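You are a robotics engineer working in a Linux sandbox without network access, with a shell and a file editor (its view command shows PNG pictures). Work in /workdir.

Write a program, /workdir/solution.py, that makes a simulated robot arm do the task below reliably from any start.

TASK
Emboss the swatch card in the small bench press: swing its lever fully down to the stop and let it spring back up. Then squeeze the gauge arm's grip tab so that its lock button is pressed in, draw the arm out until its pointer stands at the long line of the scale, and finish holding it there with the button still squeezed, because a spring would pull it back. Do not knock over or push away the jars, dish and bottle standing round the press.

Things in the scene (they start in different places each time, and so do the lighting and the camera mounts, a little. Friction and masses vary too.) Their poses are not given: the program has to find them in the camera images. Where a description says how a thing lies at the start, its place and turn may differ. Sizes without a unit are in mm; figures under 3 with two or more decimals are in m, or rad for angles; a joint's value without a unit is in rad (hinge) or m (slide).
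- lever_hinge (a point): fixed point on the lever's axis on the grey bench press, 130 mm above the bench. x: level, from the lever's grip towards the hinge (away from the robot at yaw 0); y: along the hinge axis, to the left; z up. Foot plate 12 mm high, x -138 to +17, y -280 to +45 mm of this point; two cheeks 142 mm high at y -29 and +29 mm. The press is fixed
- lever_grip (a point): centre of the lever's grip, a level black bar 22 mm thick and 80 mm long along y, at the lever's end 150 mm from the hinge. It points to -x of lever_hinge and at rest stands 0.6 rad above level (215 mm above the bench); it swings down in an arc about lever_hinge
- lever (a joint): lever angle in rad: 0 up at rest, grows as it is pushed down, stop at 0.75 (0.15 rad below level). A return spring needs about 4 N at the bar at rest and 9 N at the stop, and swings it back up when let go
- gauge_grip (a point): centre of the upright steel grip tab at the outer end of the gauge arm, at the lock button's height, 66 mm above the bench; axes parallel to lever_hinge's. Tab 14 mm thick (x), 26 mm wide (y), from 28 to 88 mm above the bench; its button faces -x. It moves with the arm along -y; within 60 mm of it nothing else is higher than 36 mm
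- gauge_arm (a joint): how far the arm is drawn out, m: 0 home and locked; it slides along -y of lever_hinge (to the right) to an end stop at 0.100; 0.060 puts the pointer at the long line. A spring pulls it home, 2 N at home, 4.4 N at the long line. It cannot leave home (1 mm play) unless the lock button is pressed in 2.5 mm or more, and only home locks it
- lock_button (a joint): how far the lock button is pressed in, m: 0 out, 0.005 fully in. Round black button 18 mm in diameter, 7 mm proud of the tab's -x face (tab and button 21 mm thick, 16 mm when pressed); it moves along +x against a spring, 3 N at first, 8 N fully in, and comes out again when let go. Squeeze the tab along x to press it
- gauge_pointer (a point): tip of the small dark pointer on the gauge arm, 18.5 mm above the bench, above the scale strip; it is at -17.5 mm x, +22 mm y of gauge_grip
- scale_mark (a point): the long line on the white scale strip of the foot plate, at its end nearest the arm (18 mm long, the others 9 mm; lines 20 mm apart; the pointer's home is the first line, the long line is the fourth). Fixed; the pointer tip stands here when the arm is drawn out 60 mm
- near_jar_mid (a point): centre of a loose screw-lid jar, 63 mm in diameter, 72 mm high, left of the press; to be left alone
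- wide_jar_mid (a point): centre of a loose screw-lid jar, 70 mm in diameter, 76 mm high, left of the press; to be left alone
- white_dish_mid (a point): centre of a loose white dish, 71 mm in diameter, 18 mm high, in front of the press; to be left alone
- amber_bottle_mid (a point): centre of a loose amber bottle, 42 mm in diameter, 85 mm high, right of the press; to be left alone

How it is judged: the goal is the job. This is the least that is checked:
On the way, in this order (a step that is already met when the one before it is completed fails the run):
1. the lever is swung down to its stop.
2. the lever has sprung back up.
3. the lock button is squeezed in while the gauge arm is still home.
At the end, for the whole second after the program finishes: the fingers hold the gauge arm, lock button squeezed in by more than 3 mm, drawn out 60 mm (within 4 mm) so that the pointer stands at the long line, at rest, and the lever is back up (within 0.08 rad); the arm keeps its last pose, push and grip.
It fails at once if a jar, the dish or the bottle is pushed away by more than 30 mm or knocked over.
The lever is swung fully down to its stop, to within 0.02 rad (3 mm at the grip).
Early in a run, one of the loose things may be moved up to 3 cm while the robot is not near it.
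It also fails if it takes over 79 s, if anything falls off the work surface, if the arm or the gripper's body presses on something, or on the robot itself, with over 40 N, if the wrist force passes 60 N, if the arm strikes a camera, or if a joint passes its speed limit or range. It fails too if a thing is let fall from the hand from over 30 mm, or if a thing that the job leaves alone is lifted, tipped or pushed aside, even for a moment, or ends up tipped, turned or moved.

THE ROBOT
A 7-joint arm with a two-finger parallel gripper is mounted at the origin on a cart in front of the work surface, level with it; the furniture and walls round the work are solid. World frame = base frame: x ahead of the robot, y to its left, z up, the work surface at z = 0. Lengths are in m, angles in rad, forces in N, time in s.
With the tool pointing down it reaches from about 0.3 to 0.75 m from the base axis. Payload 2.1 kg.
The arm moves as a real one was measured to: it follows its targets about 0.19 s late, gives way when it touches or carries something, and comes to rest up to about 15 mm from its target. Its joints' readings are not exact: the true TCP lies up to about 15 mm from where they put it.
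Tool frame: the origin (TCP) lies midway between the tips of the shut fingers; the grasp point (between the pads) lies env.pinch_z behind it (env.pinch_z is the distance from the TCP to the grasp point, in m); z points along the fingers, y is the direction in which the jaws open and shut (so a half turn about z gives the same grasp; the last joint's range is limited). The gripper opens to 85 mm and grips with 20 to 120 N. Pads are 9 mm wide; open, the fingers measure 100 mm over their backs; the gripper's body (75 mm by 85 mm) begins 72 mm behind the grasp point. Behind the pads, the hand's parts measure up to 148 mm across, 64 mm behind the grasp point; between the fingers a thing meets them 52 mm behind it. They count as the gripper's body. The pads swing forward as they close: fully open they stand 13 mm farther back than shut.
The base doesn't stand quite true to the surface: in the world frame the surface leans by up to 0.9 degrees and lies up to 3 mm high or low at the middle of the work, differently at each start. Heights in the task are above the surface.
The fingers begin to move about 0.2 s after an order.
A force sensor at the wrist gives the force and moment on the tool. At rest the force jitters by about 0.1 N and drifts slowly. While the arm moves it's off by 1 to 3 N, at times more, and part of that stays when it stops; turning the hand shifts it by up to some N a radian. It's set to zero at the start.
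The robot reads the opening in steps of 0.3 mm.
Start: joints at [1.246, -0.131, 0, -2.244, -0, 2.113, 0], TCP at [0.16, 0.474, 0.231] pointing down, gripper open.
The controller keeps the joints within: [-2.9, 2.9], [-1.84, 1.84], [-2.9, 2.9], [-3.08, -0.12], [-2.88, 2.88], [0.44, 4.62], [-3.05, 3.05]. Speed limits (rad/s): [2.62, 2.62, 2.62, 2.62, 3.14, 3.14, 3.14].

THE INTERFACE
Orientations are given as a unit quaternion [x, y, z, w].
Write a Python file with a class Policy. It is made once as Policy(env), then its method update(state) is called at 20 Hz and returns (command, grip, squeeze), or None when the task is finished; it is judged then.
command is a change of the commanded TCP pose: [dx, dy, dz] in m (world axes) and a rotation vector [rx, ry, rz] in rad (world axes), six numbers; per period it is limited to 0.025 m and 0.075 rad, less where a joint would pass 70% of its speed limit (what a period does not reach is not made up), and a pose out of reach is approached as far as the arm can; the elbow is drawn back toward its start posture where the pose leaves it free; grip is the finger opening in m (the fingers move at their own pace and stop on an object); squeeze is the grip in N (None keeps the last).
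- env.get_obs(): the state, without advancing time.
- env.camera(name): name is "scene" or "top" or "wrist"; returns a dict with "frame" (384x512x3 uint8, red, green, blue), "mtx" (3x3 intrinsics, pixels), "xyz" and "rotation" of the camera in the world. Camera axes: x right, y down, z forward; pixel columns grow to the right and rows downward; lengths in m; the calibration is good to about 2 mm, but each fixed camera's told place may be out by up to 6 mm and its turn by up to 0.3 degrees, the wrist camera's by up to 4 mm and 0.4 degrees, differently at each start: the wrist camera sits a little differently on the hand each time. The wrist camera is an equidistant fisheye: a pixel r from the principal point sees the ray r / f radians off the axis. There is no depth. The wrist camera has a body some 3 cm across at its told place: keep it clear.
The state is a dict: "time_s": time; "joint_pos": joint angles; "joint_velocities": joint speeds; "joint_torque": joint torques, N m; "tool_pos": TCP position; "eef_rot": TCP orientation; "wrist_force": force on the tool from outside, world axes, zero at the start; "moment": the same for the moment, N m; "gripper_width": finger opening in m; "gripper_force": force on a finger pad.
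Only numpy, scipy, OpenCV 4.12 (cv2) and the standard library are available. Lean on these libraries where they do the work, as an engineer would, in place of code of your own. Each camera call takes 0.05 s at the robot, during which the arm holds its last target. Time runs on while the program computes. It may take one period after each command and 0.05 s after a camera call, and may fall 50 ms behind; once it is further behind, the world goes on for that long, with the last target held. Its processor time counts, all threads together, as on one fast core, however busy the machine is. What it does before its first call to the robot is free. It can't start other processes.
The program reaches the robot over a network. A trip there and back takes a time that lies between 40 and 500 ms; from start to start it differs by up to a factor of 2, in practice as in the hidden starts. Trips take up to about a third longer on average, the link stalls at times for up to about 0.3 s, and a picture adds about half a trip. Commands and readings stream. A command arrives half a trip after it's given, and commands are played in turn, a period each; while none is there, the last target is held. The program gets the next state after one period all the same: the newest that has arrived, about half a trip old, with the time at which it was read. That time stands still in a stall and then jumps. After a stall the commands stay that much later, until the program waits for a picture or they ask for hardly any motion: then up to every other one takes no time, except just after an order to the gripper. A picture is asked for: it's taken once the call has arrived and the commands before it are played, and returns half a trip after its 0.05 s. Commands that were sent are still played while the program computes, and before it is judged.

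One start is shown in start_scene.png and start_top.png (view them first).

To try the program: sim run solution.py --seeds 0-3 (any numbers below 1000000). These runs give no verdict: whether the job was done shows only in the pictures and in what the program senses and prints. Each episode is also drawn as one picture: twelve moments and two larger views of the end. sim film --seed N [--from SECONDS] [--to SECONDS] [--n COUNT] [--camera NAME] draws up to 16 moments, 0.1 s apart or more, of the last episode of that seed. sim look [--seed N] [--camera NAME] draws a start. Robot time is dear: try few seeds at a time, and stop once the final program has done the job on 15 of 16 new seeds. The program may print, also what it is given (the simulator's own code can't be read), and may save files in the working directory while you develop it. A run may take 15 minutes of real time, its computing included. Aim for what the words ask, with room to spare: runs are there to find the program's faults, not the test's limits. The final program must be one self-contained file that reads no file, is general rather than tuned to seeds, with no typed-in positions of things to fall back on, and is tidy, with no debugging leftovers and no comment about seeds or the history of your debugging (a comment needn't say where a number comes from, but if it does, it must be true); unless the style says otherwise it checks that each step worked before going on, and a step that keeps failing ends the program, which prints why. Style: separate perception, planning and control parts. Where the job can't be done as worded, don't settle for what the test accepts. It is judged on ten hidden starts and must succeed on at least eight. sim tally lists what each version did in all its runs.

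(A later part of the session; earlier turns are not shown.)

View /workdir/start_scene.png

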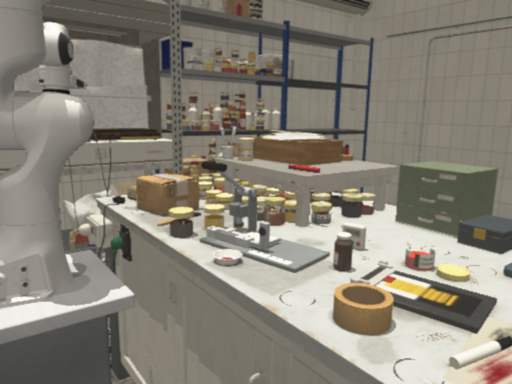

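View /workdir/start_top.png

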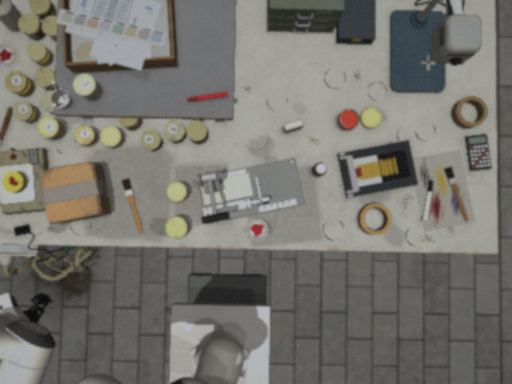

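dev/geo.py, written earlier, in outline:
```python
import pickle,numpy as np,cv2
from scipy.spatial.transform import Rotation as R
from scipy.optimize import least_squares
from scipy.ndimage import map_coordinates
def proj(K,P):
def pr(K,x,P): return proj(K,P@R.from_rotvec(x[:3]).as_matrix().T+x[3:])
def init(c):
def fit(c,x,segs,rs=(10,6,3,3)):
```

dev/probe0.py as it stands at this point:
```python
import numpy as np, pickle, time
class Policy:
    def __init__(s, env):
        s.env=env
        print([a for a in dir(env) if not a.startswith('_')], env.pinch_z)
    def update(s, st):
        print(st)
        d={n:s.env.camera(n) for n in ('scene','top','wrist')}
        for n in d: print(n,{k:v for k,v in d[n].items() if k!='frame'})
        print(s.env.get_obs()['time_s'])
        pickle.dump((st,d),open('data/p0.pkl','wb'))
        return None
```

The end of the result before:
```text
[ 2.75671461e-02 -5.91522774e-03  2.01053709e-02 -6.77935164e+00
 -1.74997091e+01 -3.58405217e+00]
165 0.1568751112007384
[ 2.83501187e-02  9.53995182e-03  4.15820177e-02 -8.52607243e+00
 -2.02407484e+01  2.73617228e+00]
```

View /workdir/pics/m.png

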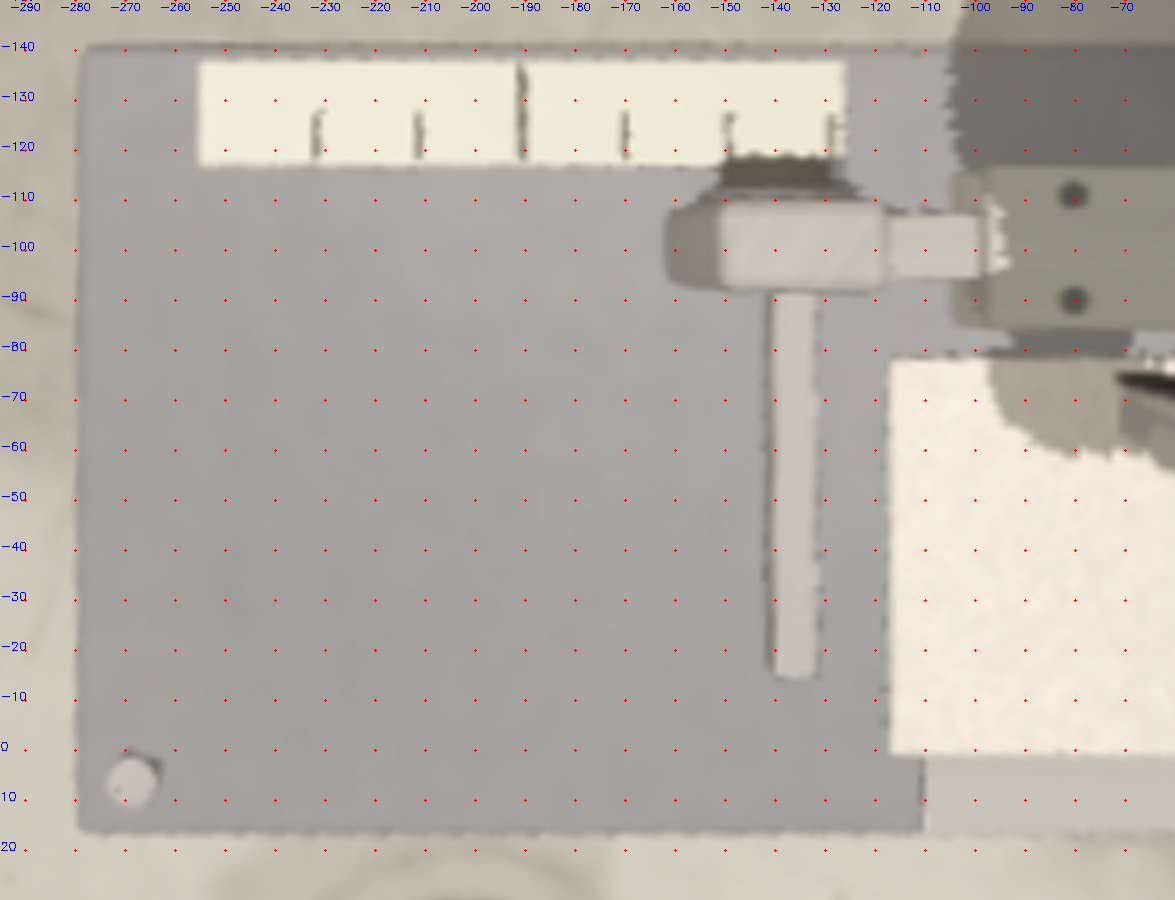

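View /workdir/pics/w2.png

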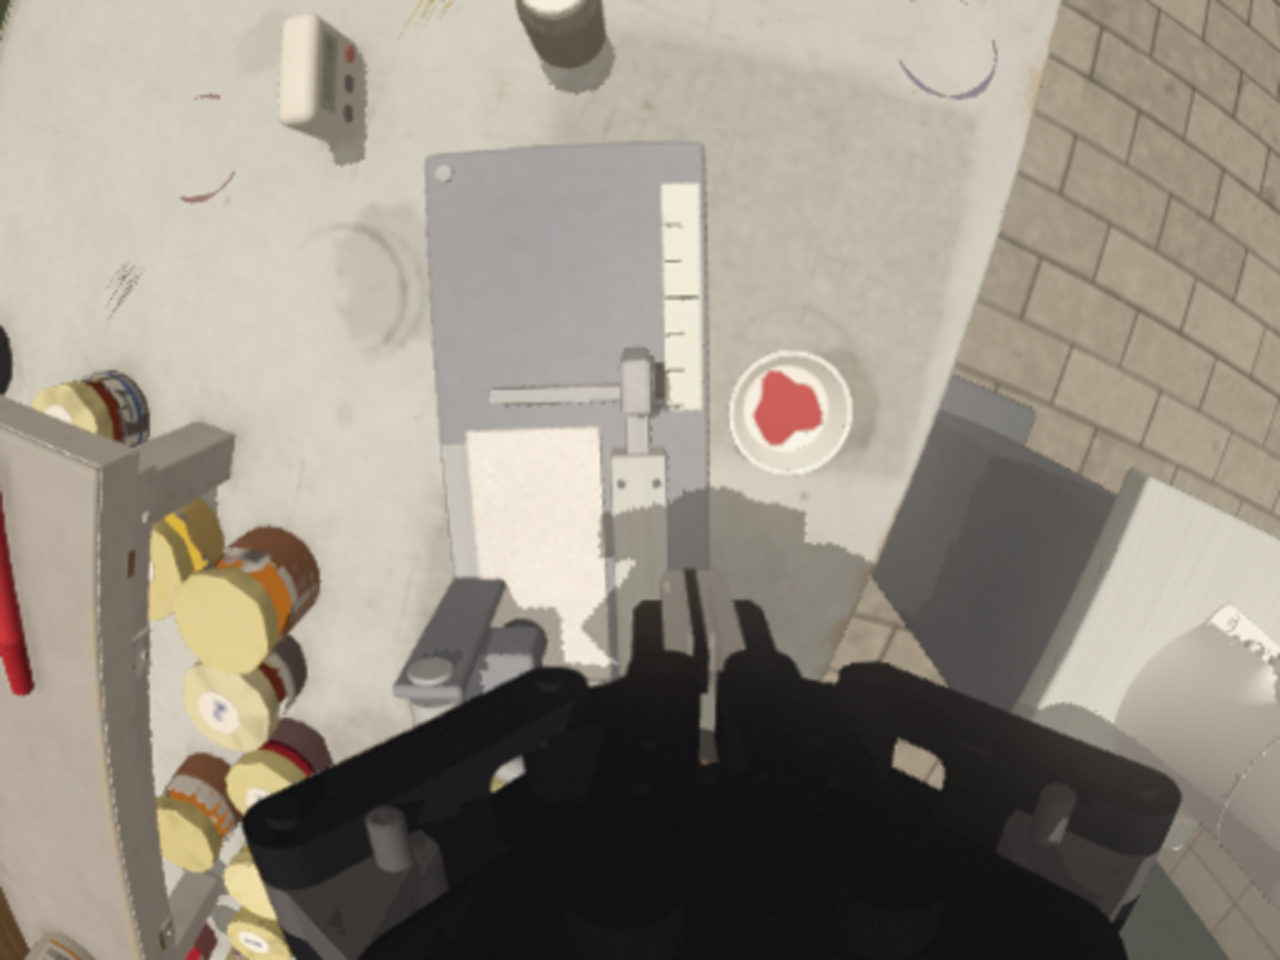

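```bash
cd /workdir; cat > dev/ba.py <<'E'
from geo import *
np.set_printoptions(suppress=True,precision=3,linewidth=150)
log,pics=pickle.load(open('data/p1.pkl','rb'))
m0=dict(sx1=-115,sx2=-135,sy1=-256,sy2=-130,ty=-192,gx=-99,scx1=-90,scx2=-110,scy=-90,scz=30,fx=-20,fy=-140,fz=25)
def pts(m):
    d=dict(A=(17,-280,12),B=(-138,-280,12),C=(-138,45,12),s1=(m['sx1'],m['sy1'],12.5),s2=(m['sx2'],m['sy1'],12.5),s3=(m['sx2'],m['sy2'],12.5),
      c1=(m['scx1'],m['scy'],m['scz']),c2=(m['scx2'],m['scy'],m['scz']),f=(m['fx'],m['fy'],m['fz']),tab=(m['gx'],m['ty']+38,88),b0=(-123.8,-40,214.7))
    for i in range(6): d[f't{i}']=(m['sx1']-5.5,m['ty']+60-20*i,12.7)
    return d
O={0:dict(s3=(638,185),t1=(614,150),t2=(613,118),t3=(613,86),t4=(612,55),c1=(560.5,245),c2=(593.5,244),f=(442,172.5)),
1:dict(s3=(644,182),t1=(618,144),t2=(618,109),t3=(617,75),t4=(616,41),c1=(560,247),c2=(597,245.5),f=(431,168)),
2:dict(A=(426,156),B=(704,143),s1=(661,184),s2=(698,183),s3=(701,409),t5=(672,225),t4=(673,260.5),t3=(674,297),t2=(675,333.5),t1=(676,370),f=(490,396),c1=(621,484),c2=(656,483),tab=(636,388)),
3:dict(A=(361,130),B=(721,107),C=(721,774),s1=(667,161),s2=(715,160),s3=(720,456),t5=(682,215),t4=(683,262.5),t3=(684,310),t2=(685,358),t1=(686,405.5),f=(445,442),c1=(616.5,555.5),c2=(662.5,554),tab=(637,440)),
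4:dict(A=(321,114),B=(735,84),s1=(672,145),s2=(728,144),s3=(734,487),t5=(690,207),t4=(692,262.5),t3=(693,318.5),t2=(695,374),t1=(695,428),f=(417,473),c1=(615.5,603),c2=(668.5,601),tab=(638,479))}
ks=list(m0)
def res(v):
    m=dict(zip(ks,v[30:]));P=pts(m);r=[];W=[]
    for i in range(5):
        x=v[6*i:6*i+6];c=pics[i][0]
        for k,u in O[i].items(): r+=list((pr(c['mtx'],x,np.array(P[k],float))-((np.array(u)+.5)/2.5-.5))/.4)
        Rc=R.from_quat(c['rotation']);W.append(np.r_[(Rc*R.from_rotvec(x[:3])).as_rotvec(),Rc.apply(x[3:])+c['xyz']*1e3])
    W=np.array(W);res.W=W
    return np.r_[r,((W-W.mean(0))/([.004]*3+[2]*3)).ravel()]
s=least_squares(res,np.r_[np.ravel([init(p[0]) for p in pics]),list(m0.values())],x_scale='jac')
sd=np.sqrt(np.diag(np.linalg.inv(s.jac.T@s.jac)))
print({k:(round(float(a),1),round(float(b),1)) for k,a,b in zip(ks,s.x[30:],sd[30:])},s.fun.std());res(s.x);print(res.W)
np.save('data/p1poses.npy',s.x[:30].reshape(5,6))
cv2.imwrite('pics/m.png',np.vstack([rect(pics[4][0],s.x[24:30],12.5,k=4,yr=(-290,60)),rect(pics[0][0],s.x[0:6],214.7,xr=(-150,-90),k=4,yr=(-290,60)),rect(pics[4][0],s.x[24:30],88,xr=(-130,-70),k=4,yr=(-290,60))]))
c=pics[2][0];st=pics[2][1]
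Rc=R.from_quat(c['rotation']);Rt=R.from_quat(st['eef_rot'])
for p in [(0,0,0),(-.0045,0,0),(-.0045,0,-.0374)]:print(p,(proj(c['mtx'],Rc.inv().apply(Rt.apply(p)+st['tool_pos']-c['xyz']))+.5)*2.5-.5)
cv2.imwrite('pics/m2.png',np.vstack([cv2.resize(pics[i][0]['frame'][215:300,150:410,::-1],None,fx=5,fy=5,interpolation=cv2.INTER_CUBIC) for i in (0,2,4)]))
E
python3 dev/ba.py
```

View /workdir/pics/m.png

View /workdir/pics/m2.png

```text
{'sx1': (-114.6, 0.3), 'sx2': (-134.4, 0.3), 'sy1': (-256.4, 0.3), 'sy2': (-129.7, 0.4), 'ty': (-192.9, 0.3), 'gx': (-99.0, 0.8), 'scx1': (-88.9, 0.5), 'scx2': (-108.1, 0.5), 'scy': (-94.3, 0.5), 'scz': (37.0, 1.1), 'fx': (-18.8, 0.6), 'fy': (-143.3, 0.4), 'fz': (29.4, 1.7)} 0.6654031608690971
[[ -0.028   0.008   0.35  571.868  54.185  -1.115]
 [ -0.028   0.008   0.349 570.875  54.858  -0.96 ]
 [ -0.028   0.006   0.344 566.243  52.016  -3.118]
 [ -0.028   0.006   0.349 564.569  56.653  -2.868]
 [ -0.023   0.008   0.353 563.417  59.047  -1.803]]
(0, 0, 0) [701.142 580.241]
(-0.0045, 0, 0) [701.627 563.32 ]
(-0.0045, 0, -0.0374) [715.143 631.412]
```

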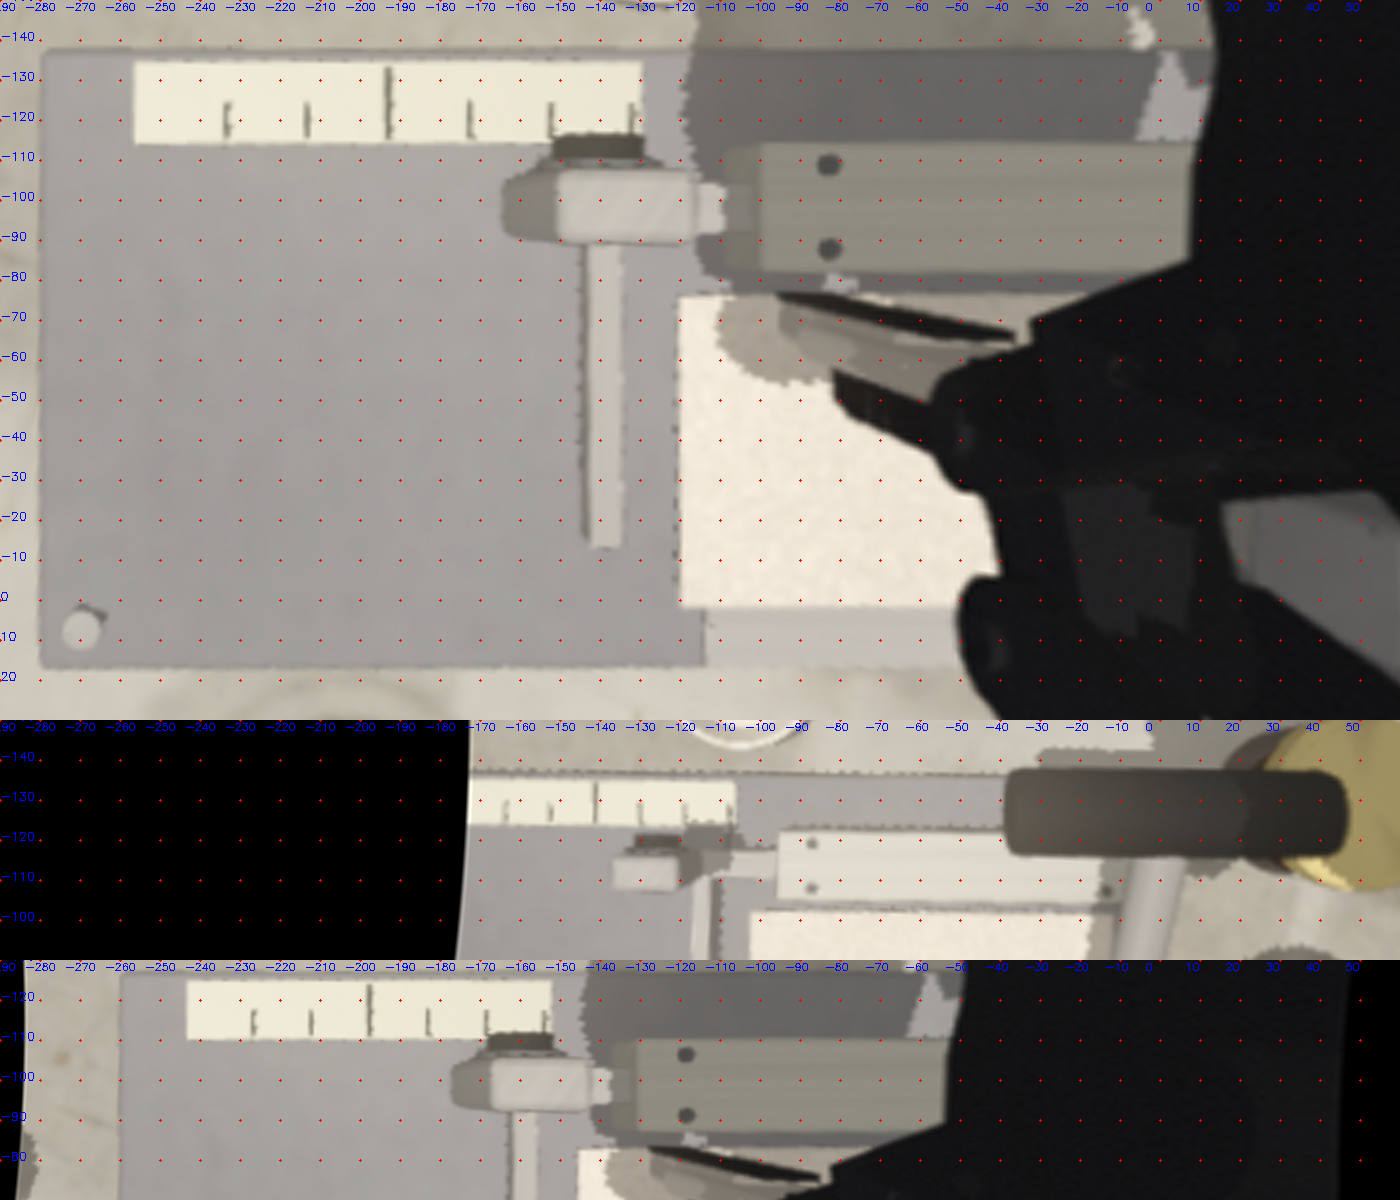

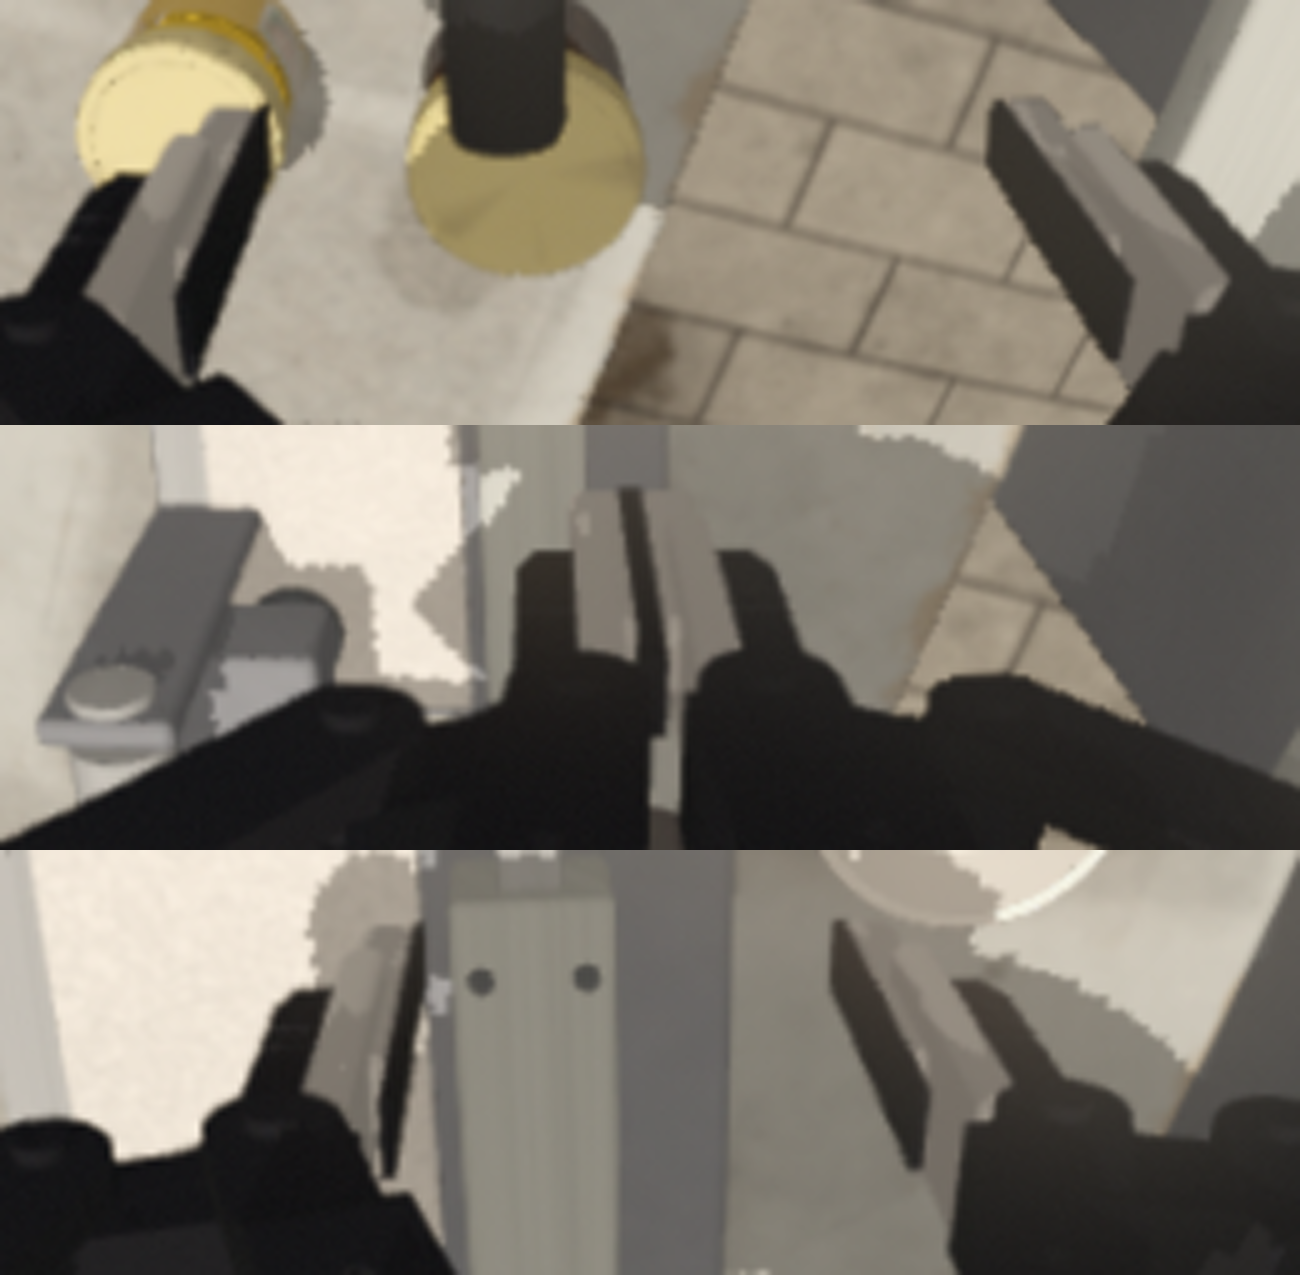

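```bash
cd /workdir; cat > dev/part1.py <<'E'
"""Emboss the swatch card in the bench press, then hold its gauge arm at the long line.

Perception fits an edge model of the press to the camera pictures, planning turns the
fitted pose into tool poses, control moves the arm, and Job runs and checks the steps.
"""
from collections import deque
from dataclasses import dataclass
from itertools import product

import cv2
import numpy as np
from scipy.ndimage import map_coordinates
from scipy.optimize import least_squares
from scipy.spatial.transform import Rotation

MM = 1e-3
X, Y, Z = np.eye(3)


class StepFailed(Exception):
    """A step of the job did not work; the message says why."""


def mm(*values):
    return np.array(values, float) * MM


@dataclass(frozen=True)
class Pose:
    """A frame's place and turn in the world."""
    pos: np.ndarray
    rot: Rotation

    def to_world(self, points):
        return self.rot.apply(points) + self.pos

    def to_local(self, points):
        return self.rot.apply(points - self.pos, inverse=True)

    def moved(self, twist):
        """This pose shifted and turned about its own origin, in world axes."""
        return Pose(self.pos + twist[:3], Rotation.from_rotvec(twist[3:]) * self.rot)

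    def twist_to(self, other):
        return np.r_[other.pos - self.pos, (other.rot * self.rot.inv()).as_rotvec()]


# ---------------------------------------------------------------------------------------
# Shapes. The press frame has lever_hinge's axes and lies on the bench below the hinge.
# ---------------------------------------------------------------------------------------

HINGE = mm(0, 0, 130)
LEVER_LENGTH = 150 * MM
LEVER_RISE = 0.6
LEVER_STOP = 0.75
BAR_RADIUS = 11 * MM
TAB_HOME = mm(-98, -155, 66)
LONG_LINE_DRAW = 60 * MM
TAB_AND_BUTTON = 21 * MM
PAD_LENGTH = 37.4 * MM
PAD_HALF_WIDTH = 4.5 * MM
PAD_THICKNESS = 1.4 * MM

# How the picture changes along an edge's normal.
DARKER, BRIGHTER, EITHER, DARK_LINE = range(4)


def bar_centre(angle):
    """Centre of the lever's grip in the press frame."""
    rise = LEVER_RISE - angle
    return HINGE + LEVER_LENGTH * np.array([-np.cos(rise), 0, np.sin(rise)])


@dataclass(frozen=True)
class Edges:
    """Points on a thing's edges, each with its direction, normal and kind."""
    points: np.ndarray
    along: np.ndarray
    normals: np.ndarray
    kinds: np.ndarray

    @classmethod
    def line(cls, start, end, normal, kind, spacing=3 * MM):
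        length = np.linalg.norm(end - start)
        count = round(length / spacing) + 1
        return cls(np.linspace(start, end, count), np.tile((end - start) / length, (count, 1)),
                   np.tile(normal, (count, 1)), np.full(count, kind))

    @classmethod
    def join(cls, *parts):
        return cls(*map(np.concatenate, zip(*(vars(part).values() for part in parts))))

    def __getitem__(self, index):
        return Edges(*(field[index] for field in vars(self).values()))

    def __len__(self):
        return len(self.kinds)

    def placed(self, pose):
        return Edges(pose.to_world(self.points), pose.rot.apply(self.along),
                     pose.rot.apply(self.normals), self.kinds)


PLATE_EDGES = Edges.join(
    Edges.line(mm(-133, -280, 12), mm(12, -280, 12), -Y, EITHER, 5 * MM),
    Edges.line(mm(-138, -275, 12), mm(-138, -260, 12), -X, EITHER, 5 * MM),
    Edges.line(mm(-138, -125, 12), mm(-138, 40, 12), -X, EITHER, 5 * MM),
    Edges.line(mm(17, -275, 12), mm(17, -120, 12), X, EITHER, 5 * MM))
STRIP_EDGES = Edges.join(
    Edges.line(mm(-114.5, -254, 12.5), mm(-114.5, -135, 12.5), X, DARKER),
    Edges.line(mm(-134.5, -254, 12.5), mm(-134.5, -135, 12.5), -X, DARKER),
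    Edges.line(mm(-132, -256.5, 12.5), mm(-117, -256.5, 12.5), -Y, DARKER, MM),
    Edges.line(mm(-132, -129.8, 12.5), mm(-126, -129.8, 12.5), Y, DARKER, 0.5 * MM))
SCALE_LINES = Edges.join(*(
    Edges.line(mm(-117, y, 12.6), mm(-132 if y == -193 else -123, y, 12.6), Y, DARK_LINE, MM)
    for y in range(-233, -152, 20)))
GUIDE_EDGES = Edges.join(
    Edges.line(mm(-112.8, -105, 36), mm(-112.8, 20, 36), -X, DARKER, 5 * MM))


def bar_edges(angle):
    """Outline of the lever's black grip as seen from above."""
    centre = bar_centre(angle)
    sides = [Edges.line(centre + side * BAR_RADIUS * X - 35 * MM * Y,
                        centre + side * BAR_RADIUS * X + 35 * MM * Y, side * X, BRIGHTER, 2 * MM)
             for side in (-1, 1)]
    return Edges.join(*sides)


def fence_edges(draw):
    """The card-side top edge of the steel fence that the gauge arm carries."""
    return Edges.line(mm(-60, -139.5, 29) - draw * Y, mm(-22, -139.5, 29) - draw * Y,
                      Y, DARKER, MM)


def pad_edges(opening):
    """Outlines of the fully open fingers' black pads, in the tool frame."""
    tip = -13 * MM
    root = tip - PAD_LENGTH
    half, inset = PAD_HALF_WIDTH, 1.5 * MM
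    parts = []
    for side in (-1, 1):
        face, back = side * opening / 2, side * (opening / 2 + PAD_THICKNESS)
        for start, end, normal in (
                ([-half, back, tip - inset], [-half, back, root + inset], -X),
                ([half, face, tip - inset], [half, face, root + inset], X),
                ([inset - half, face, tip], [half - inset, face, tip], Z)):
            parts.append(Edges.line(np.array(start), np.array(end), normal, BRIGHTER, MM))
    return Edges.join(*parts)


def hand_boxes(opening):
    """Boxes (two opposite corners) round the parts of the hand, in the tool frame."""
    gap = opening / 2 / MM - 3
    boxes = [(mm(-40, -80, -130), mm(40, 80, -85))]
    for side in (-1, 1):
        boxes += [(mm(-8, side * gap, -60), mm(8, side * (gap + 16), 2)),
                  (mm(-12, side * gap, -60), mm(12, side * (gap + 24), -25)),
                  (mm(-21, side * gap, -100), mm(21, side * 80, -52))]
    return boxes


def press_boxes(angle, draw):
    """Boxes round the tab and the lever's grip, which hide what lies below them."""
    tab, bar = TAB_HOME - draw * Y, bar_centre(angle)
    return [(tab - mm(17, 16, 28), tab + mm(9, 16, 24)),
            (bar - mm(14, 45, 12), bar + mm(14, 45, -1))]


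# ---------------------------------------------------------------------------------------
# Perception
# ---------------------------------------------------------------------------------------

MIN_CONTRAST = 0.015  # log brightness per pixel


class View:
    """One picture, with its camera's geometry and its brightness gradients."""

    def __init__(self, shot, fisheye, mount_offset=(0, 0, 0)):
        told = Pose(np.asarray(shot["xyz"]), Rotation.from_quat(shot["rotation"]))
        self.camera = Pose(told.to_world(mount_offset), told.rot)
        self.mtx = np.asarray(shot["mtx"])
        self.fisheye = fisheye
        # In log brightness an edge has the same contrast in light and in shadow.
        self.image = cv2.GaussianBlur(np.log(shot["frame"].astype(np.float32) + 20), (0, 0), 0.7)

    def project(self, points):
        rays = self.camera.to_local(points)
        if self.fisheye:
            radius = np.maximum(np.hypot(rays[:, 0], rays[:, 1]), 1e-9)
            scale = np.arctan2(radius, rays[:, 2]) / radius
        else:
            scale = 1 / rays[:, 2]
        return rays[:, :2] * scale[:, None] * np.diag(self.mtx)[:2] + self.mtx[:2, 2]

    def project_edges(self, edges):
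        """Pixels and unit picture normals of edges given in the world."""
        pixels = self.project(edges.points)
        normals = (self.project(edges.points + MM * edges.along) - pixels)[:, ::-1] * [1, -1]
        outward = self.project(edges.points + MM * edges.normals) - pixels
        sign = np.sign(np.sum(normals * outward, axis=1))
        return pixels, normals * (sign / np.linalg.norm(normals, axis=1))[:, None]

    def sample(self, pixels):
        """Colours at a two-dimensional array of pixels."""
        return cv2.remap(self.image, pixels.astype(np.float32), None, cv2.INTER_CUBIC,
                         borderMode=cv2.BORDER_REPLICATE)

    def in_frame(self, points, margin=4):
        pixels = self.project(points)
        size = np.array(self.image.shape[1::-1])
        return np.all((pixels > margin) & (pixels < size - margin), axis=1)

    def hidden(self, points, frame, boxes):
        """Which world points lie behind any of the boxes given in that frame."""
        eye = frame.to_local(self.camera.pos)
        rays = frame.to_local(points) - eye + 1e-12
        crossings = (np.array(boxes) - eye) / rays[:, None, None]
        enter, leave = crossings.min(axis=2).max(axis=2), crossings.max(axis=2).min(axis=2)
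        return np.any((enter < leave) & (enter < 1) & (leave > 0), axis=1)


def edge_strength(kind, before, at, after):
    """How well colours one step before, at and after a place show that kind of edge."""
    if kind == DARK_LINE:
        return ((before + after) / 2 - at).mean(axis=-1)
    slope = (after - before) / 2
    if kind == EITHER:
        return np.abs(slope).mean(axis=-1)
    return slope.mean(axis=-1) * (1 if kind == BRIGHTER else -1)


def match_edges(view, edges, reach):
    """Seek each edge point within `reach` pixels; returns pixels, normals and which were found."""
    pixels, normals = view.project_edges(edges)
    offsets = np.arange(-reach, reach + 0.01, 0.125)
    profiles = [view.sample(pixels[:, None] + (offsets + step)[:, None] * normals[:, None])
                for step in (-1, 0, 1)]
    strength = np.zeros((len(edges), len(offsets)))
    for kind in np.unique(edges.kinds):
        rows = edges.kinds == kind
        strength[rows] = edge_strength(kind, *(profile[rows] for profile in profiles))
    inner = strength[:, 1:-1]
    peaks = (inner >= strength[:, :-2]) & (inner >= strength[:, 2:]) & (inner > MIN_CONTRAST)
    nearness = np.exp(-(offsets[1:-1] / reach) ** 2)
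    best = offsets[1:-1][np.argmax(inner * peaks * nearness, axis=1)]
    return pixels + best[:, None] * normals, normals, peaks.any(axis=1)


def share_seen(view, edges):
    """The share of edge points that the picture shows where they are expected."""
    return match_edges(view, edges, 1.5)[2].mean() if len(edges) else 0.0


def fit_pose(view, edges, guess, spread, reaches):
    """Refine a frame's pose from its edges; `spread` is the guess's doubt, as a twist."""
    pivot = edges.points.mean(axis=0)
    centred = Pose(guess.to_world(pivot), guess.rot)

    def pose_at(change):
        moved = centred.moved(change * spread)
        return Pose(moved.to_world(-pivot), moved.rot)

    def misfit(change, points, pixels, normals):
        gaps = np.sum((view.project(pose_at(change).to_world(points)) - pixels) * normals, axis=1)
        return np.r_[np.sign(gaps) * np.sqrt(np.log1p((gaps / 0.5) ** 2)) / 2, change]

    change = np.zeros(6)
    for reach in reaches:
        pixels, normals, found = match_edges(view, edges.placed(pose_at(change)), reach)
        if found.sum() < 10:
            break
        change = least_squares(misfit, change, max_nfev=15,
                               args=(edges.points[found], pixels[found], normals[found])).x
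    return pose_at(change)


def search_pose(view, edges, guess, reach, turns, cell):
    """Slide and turn level edges over plan views of the picture; returns the best pose."""
    slide = np.ceil(np.array(reach) / cell).astype(int)
    border = int(np.linalg.norm(edges.points[:, :2], axis=1).max() / cell) + 2
    half = slide + border
    grid = np.mgrid[-half[0]:half[0] + 1, -half[1]:half[1] + 1].reshape(2, -1).T * cell
    slopes = {}
    for height in np.unique(edges.points[:, 2]):
        pixels = view.project(guess.to_world(np.c_[grid, np.full(len(grid), height)]))
        plan = view.sample(pixels.reshape(*(2 * half + 1), 2)).mean(axis=2)
        slope = np.array(np.gradient(cv2.GaussianBlur(plan, (0, 0), 0.8)))
        slopes[height] = slope / (np.hypot(*slope) + 2 * MIN_CONTRAST)

    best_score, best = -np.inf, guess
    rows, cols = 2 * slide + 1
    for turn in Rotation.from_rotvec(np.outer(turns, Z)):
        corners = np.round(turn.apply(edges.points)[:, :2] / cell).astype(int) + border
        normals = turn.apply(edges.normals).astype(np.float32)
        score = np.zeros((rows, cols), np.float32)
        for (i, j), normal, height, kind in zip(corners, normals, edges.points[:, 2], edges.kinds):
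            slope = slopes[height][:, i:i + rows, j:j + cols]
            rise = normal[0] * slope[0] + normal[1] * slope[1]
            score += np.abs(rise) if kind == EITHER else rise if kind == BRIGHTER else -rise
        if score.max() > best_score:
            shift = (np.unravel_index(score.argmax(), score.shape) - slide) * cell
            best_score, best = score.max(), Pose(guess.to_world(np.r_[shift, 0]), guess.rot * turn)
    return best


class Perception:
    """Keeps the press's pose up to date, as the arm's own readings place it."""

    OUTLINE = Edges.join(PLATE_EDGES, STRIP_EDGES, GUIDE_EDGES, bar_edges(0))
    FIXED = Edges.join(PLATE_EDGES, STRIP_EDGES, GUIDE_EDGES, SCALE_LINES)

    def __init__(self, env):
        self.env = env
        self.mount_offset = np.zeros(3)
        self.press = None
        self.view = self.tool = self.opening = None

    def find_press(self):
        """Seek the press in the top picture, anywhere in reach ahead of the robot."""
        view = View(self.env.camera("top"), fisheye=False)
        workspace = Pose(mm(600, 0, 0), Rotation.identity())
        rough = search_pose(view, self.OUTLINE[::2], workspace, mm(250, 450),
                            np.radians(np.arange(-60, 61, 2)), 3 * MM)
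        press = fit_pose(view, self.OUTLINE, rough, np.r_[mm(5, 5, 2), 0.01, 0.01, 0.03], (2, 2))
        if min(share_seen(view, part.placed(press)) for part in (STRIP_EDGES, bar_edges(0))) < 0.4:
            raise StepFailed("the top camera does not show the press")
        heading = press.rot.apply(X)
        self.press = Pose(press.pos * [1, 1, 0],
                          Rotation.from_rotvec(np.arctan2(heading[1], heading[0]) * Z))

    def look(self):
        """Take a wrist picture; the arm must be at rest."""
        shot = self.env.camera("wrist")
        state = self.env.get_obs()
        self.view = View(shot, fisheye=True, mount_offset=self.mount_offset)
        self.tool = Pose(np.array(state["tool_pos"]), Rotation.from_quat(state["eef_rot"]))
        self.opening = state["gripper_width"]

    def calibrate_mount(self):
        """Correct the wrist camera's told place from where it sees the open fingers' pads."""
        view, pads = self.view, pad_edges(self.opening)
        starts = [Pose(self.tool.to_world(mm(*shift)), self.tool.rot)
                  for shift in product(range(-4, 5, 2), range(-4, 5, 2), (-3, 0, 3))]
        start = max(starts, key=lambda pose: share_seen(view, pads.placed(pose)))
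        seen = fit_pose(view, pads, start, np.r_[mm(4, 4, 4), [0.004] * 3], (3, 2))
        if share_seen(view, pads.placed(seen)) < 0.6:
            raise StepFailed("the wrist camera does not show the finger pads")
        error = self.tool.pos - seen.pos
        self.mount_offset = self.mount_offset + view.camera.rot.apply(error, inverse=True)
        view.camera = Pose(view.camera.pos + error, view.camera.rot)

    def locate_press(self, reach, draw=0.0):
        """Fit the press, lever up, to the wrist picture, within `reach` of its last place."""
        outline = self._visible(self.OUTLINE, self.press, draw)
        rough = search_pose(self.view, outline, self.press, (reach, reach),
                            np.linspace(-1, 1, 11) * reach / 0.5, 1.5 * MM)
        edges = self._visible(Edges.join(self.FIXED, bar_edges(0)), rough, draw)
        press = fit_pose(self.view, edges, rough, np.r_[mm(4, 4, 8), 0.01, 0.01, 0.02],
                         (5, 3, 2, 1.5))
        if min(self._share_seen(part, press, draw) for part in (STRIP_EDGES, SCALE_LINES)) < 0.5:
            raise StepFailed("the wrist camera does not show the press's scale")
        self.press = press

    def lever_is_up(self):
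        return self._share_seen(bar_edges(0), self.press, 0.0) > 0.6

    def gauge_draw(self, expected):
        """How far the gauge arm is drawn out, from its fence's place against the scale."""
        edges = self._visible(fence_edges(expected), self.press, expected)
        if len(edges) < 10:
            raise StepFailed("the gauge arm's fence is hidden")
        edges = edges.placed(self.press)
        pixels, normals, found = match_edges(self.view, edges, 6)
        if found.mean() < 0.5:
            raise StepFailed("the gauge arm is not where it should be")
        predicted = self.view.project(edges.points)
        per_mm = self.view.project(edges.points - MM * self.press.rot.apply(Y)) - predicted
        extra = np.sum((pixels - predicted) * normals, axis=1) / np.sum(per_mm * normals, axis=1)
        return expected + np.median(extra[found]) * MM

    def _visible(self, edges, press, draw):
        points = press.to_world(edges.points)
        return edges[self.view.in_frame(points)
                     & ~self.view.hidden(points, self.tool, hand_boxes(self.opening))
                     & ~self.view.hidden(points, press, press_boxes(0, draw))]

    def _share_seen(self, edges, press, draw):
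        return share_seen(self.view, self._visible(edges, press, draw).placed(press))

E
cat > dev/t1.py <<'E'
from part1 import *
import pickle,time
np.set_printoptions(suppress=True,precision=3,linewidth=150)
class Env:
    def camera(s,n): return s.c
    def get_obs(s): return s.st
def draw(P,c,k=2):
    im=cv2.resize(c['frame'][:,:,::-1],None,fx=k,fy=k,interpolation=cv2.INTER_CUBIC)
    e=P._visible(Edges.join(P.FIXED,bar_edges(0),fence_edges(0)),P.press,0).placed(P.press)
    if P.opening>.08:e=Edges.join(e,pad_edges(P.opening).placed(P.tool))
    f=match_edges(P.view,e,1.5)[2]
    for u,o in zip(P.view.project(e.points),f): u=((u+.5)*k-.5).round().astype(int);im[u[1],u[0]]=(0,200,0) if o else (0,0,255)
    return im
e=Env();P=Perception(e)
st,d=pickle.load(open('data/p0.pkl','rb'))
ims=[]
for i in range(3,15):
    e.c=dict(d['top'],frame=cv2.imread(f'pics/look_{i}.png')[:,:,::-1]);t=time.process_time();P.find_press();v=View(e.c,False)
    print(P.press.pos,P.press.rot.as_rotvec(degrees=True)[2].round(1),round(time.process_time()-t,2),[share_seen(v,x.placed(P.press)).round(2) for x in (STRIP_EDGES,bar_edges(0),PLATE_EDGES)])
e.c=d['top'];P.find_press();print(P.press.pos)
e.c,e.st=d['wrist'],st;P.look();P.calibrate_mount();print(P.mount_offset*1e3)
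log,pics=pickle.load(open('data/p1.pkl','rb'))
for i,(e.c,e.st) in enumerate(pics):
    t=time.process_time();P.look()
    if i==0:P.calibrate_mount();print(P.mount_offset*1e3,time.process_time()-t)
    P.locate_press(.04 if i==0 else .012)
    print(P.press.to_world(TAB_HOME)*1e3,P.press.rot.as_rotvec(),P.lever_is_up(),P.gauge_draw(0)*1e3,np.array([P._share_seen(x,P.press,0) for x in (STRIP_EDGES,SCALE_LINES,PLATE_EDGES,GUIDE_EDGES)]),time.process_time()-t)
    ims.append(draw(P,e.c,3)[:900,400:1200])
cv2.imwrite('pics/m.png',np.hstack([ims[0],ims[4]]))
E
python3 dev/t1.py
```

View /workdir/pics/m.png

```text
[ 0.582  0.002 -0.   ] -9.5 1.07 [np.float64(0.97), np.float64(0.83), np.float64(0.77)]
[ 0.586 -0.04   0.   ] -16.3 0.97 [np.float64(1.0), np.float64(0.97), np.float64(0.64)]
[ 0.493  0.067 -0.   ] 20.5 1.07 [np.float64(0.88), np.float64(0.92), np.float64(0.98)]
[ 0.561 -0.018 -0.   ] -9.7 1.02 [np.float64(1.0), np.float64(0.58), np.float64(0.84)]
[ 0.537  0.027 -0.   ] 7.5 1.09 [np.float64(0.88), np.float64(0.82), np.float64(0.93)]
[0.615 0.095 0.   ] -10.4 0.94 [np.float64(1.0), np.float64(1.0), np.float64(0.92)]
[ 0.585  0.107 -0.   ] 13.4 0.98 [np.float64(0.93), np.float64(0.19), np.float64(0.85)]
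[ 0.539  0.049 -0.   ] 21.7 0.94 [np.float64(0.97), np.float64(0.69), np.float64(0.77)]
[ 0.577  0.021 -0.   ] -10.5 0.95 [np.float64(1.0), np.float64(0.82), np.float64(0.83)]
[ 0.511  0.105 -0.   ] 7.9 0.96 [np.float64(1.0), np.float64(0.61), np.float64(0.93)]
[ 0.598  0.086 -0.   ] -14.6 0.98 [np.float64(0.87), np.float64(0.89), np.float64(0.96)]
[ 0.617  0.076 -0.   ] -10.1 0.94 [np.float64(1.0), np.float64(1.0), np.float64(0.83)]
[ 0.553  0.074 -0.   ]
[ 2.937 -1.594 -0.083]
[ 3.049 -1.585 -0.217] 0.06891461399999876
[ 529.65  -126.324   73.377] [-0.009 -0.004  0.347] True -0.753233695726649 [0.908 1.    1.    1.   ] 0.7045460309999996
[ 528.723 -125.442   73.262] [-0.012 -0.005  0.349] True -1.0359536511277587 [0.937 1.    1.    1.   ] 0.46271280500000067
[ 523.441 -128.417   71.069] [-0.018 -0.001  0.345] False 0.5111337494890409 [1. 1. 1. 1.] 0.4436754489999988
[ 522.828 -123.232   70.083] [-0.026  0.003  0.35 ] False 0.39450547172438993 [1. 1. 1. 1.] 0.4421583279999979
[ 522.728 -120.885   69.722] [-0.029  0.007  0.353] False 0.23377761123365948 [1. 1. 1. 0.] 0.3404361179999995
```

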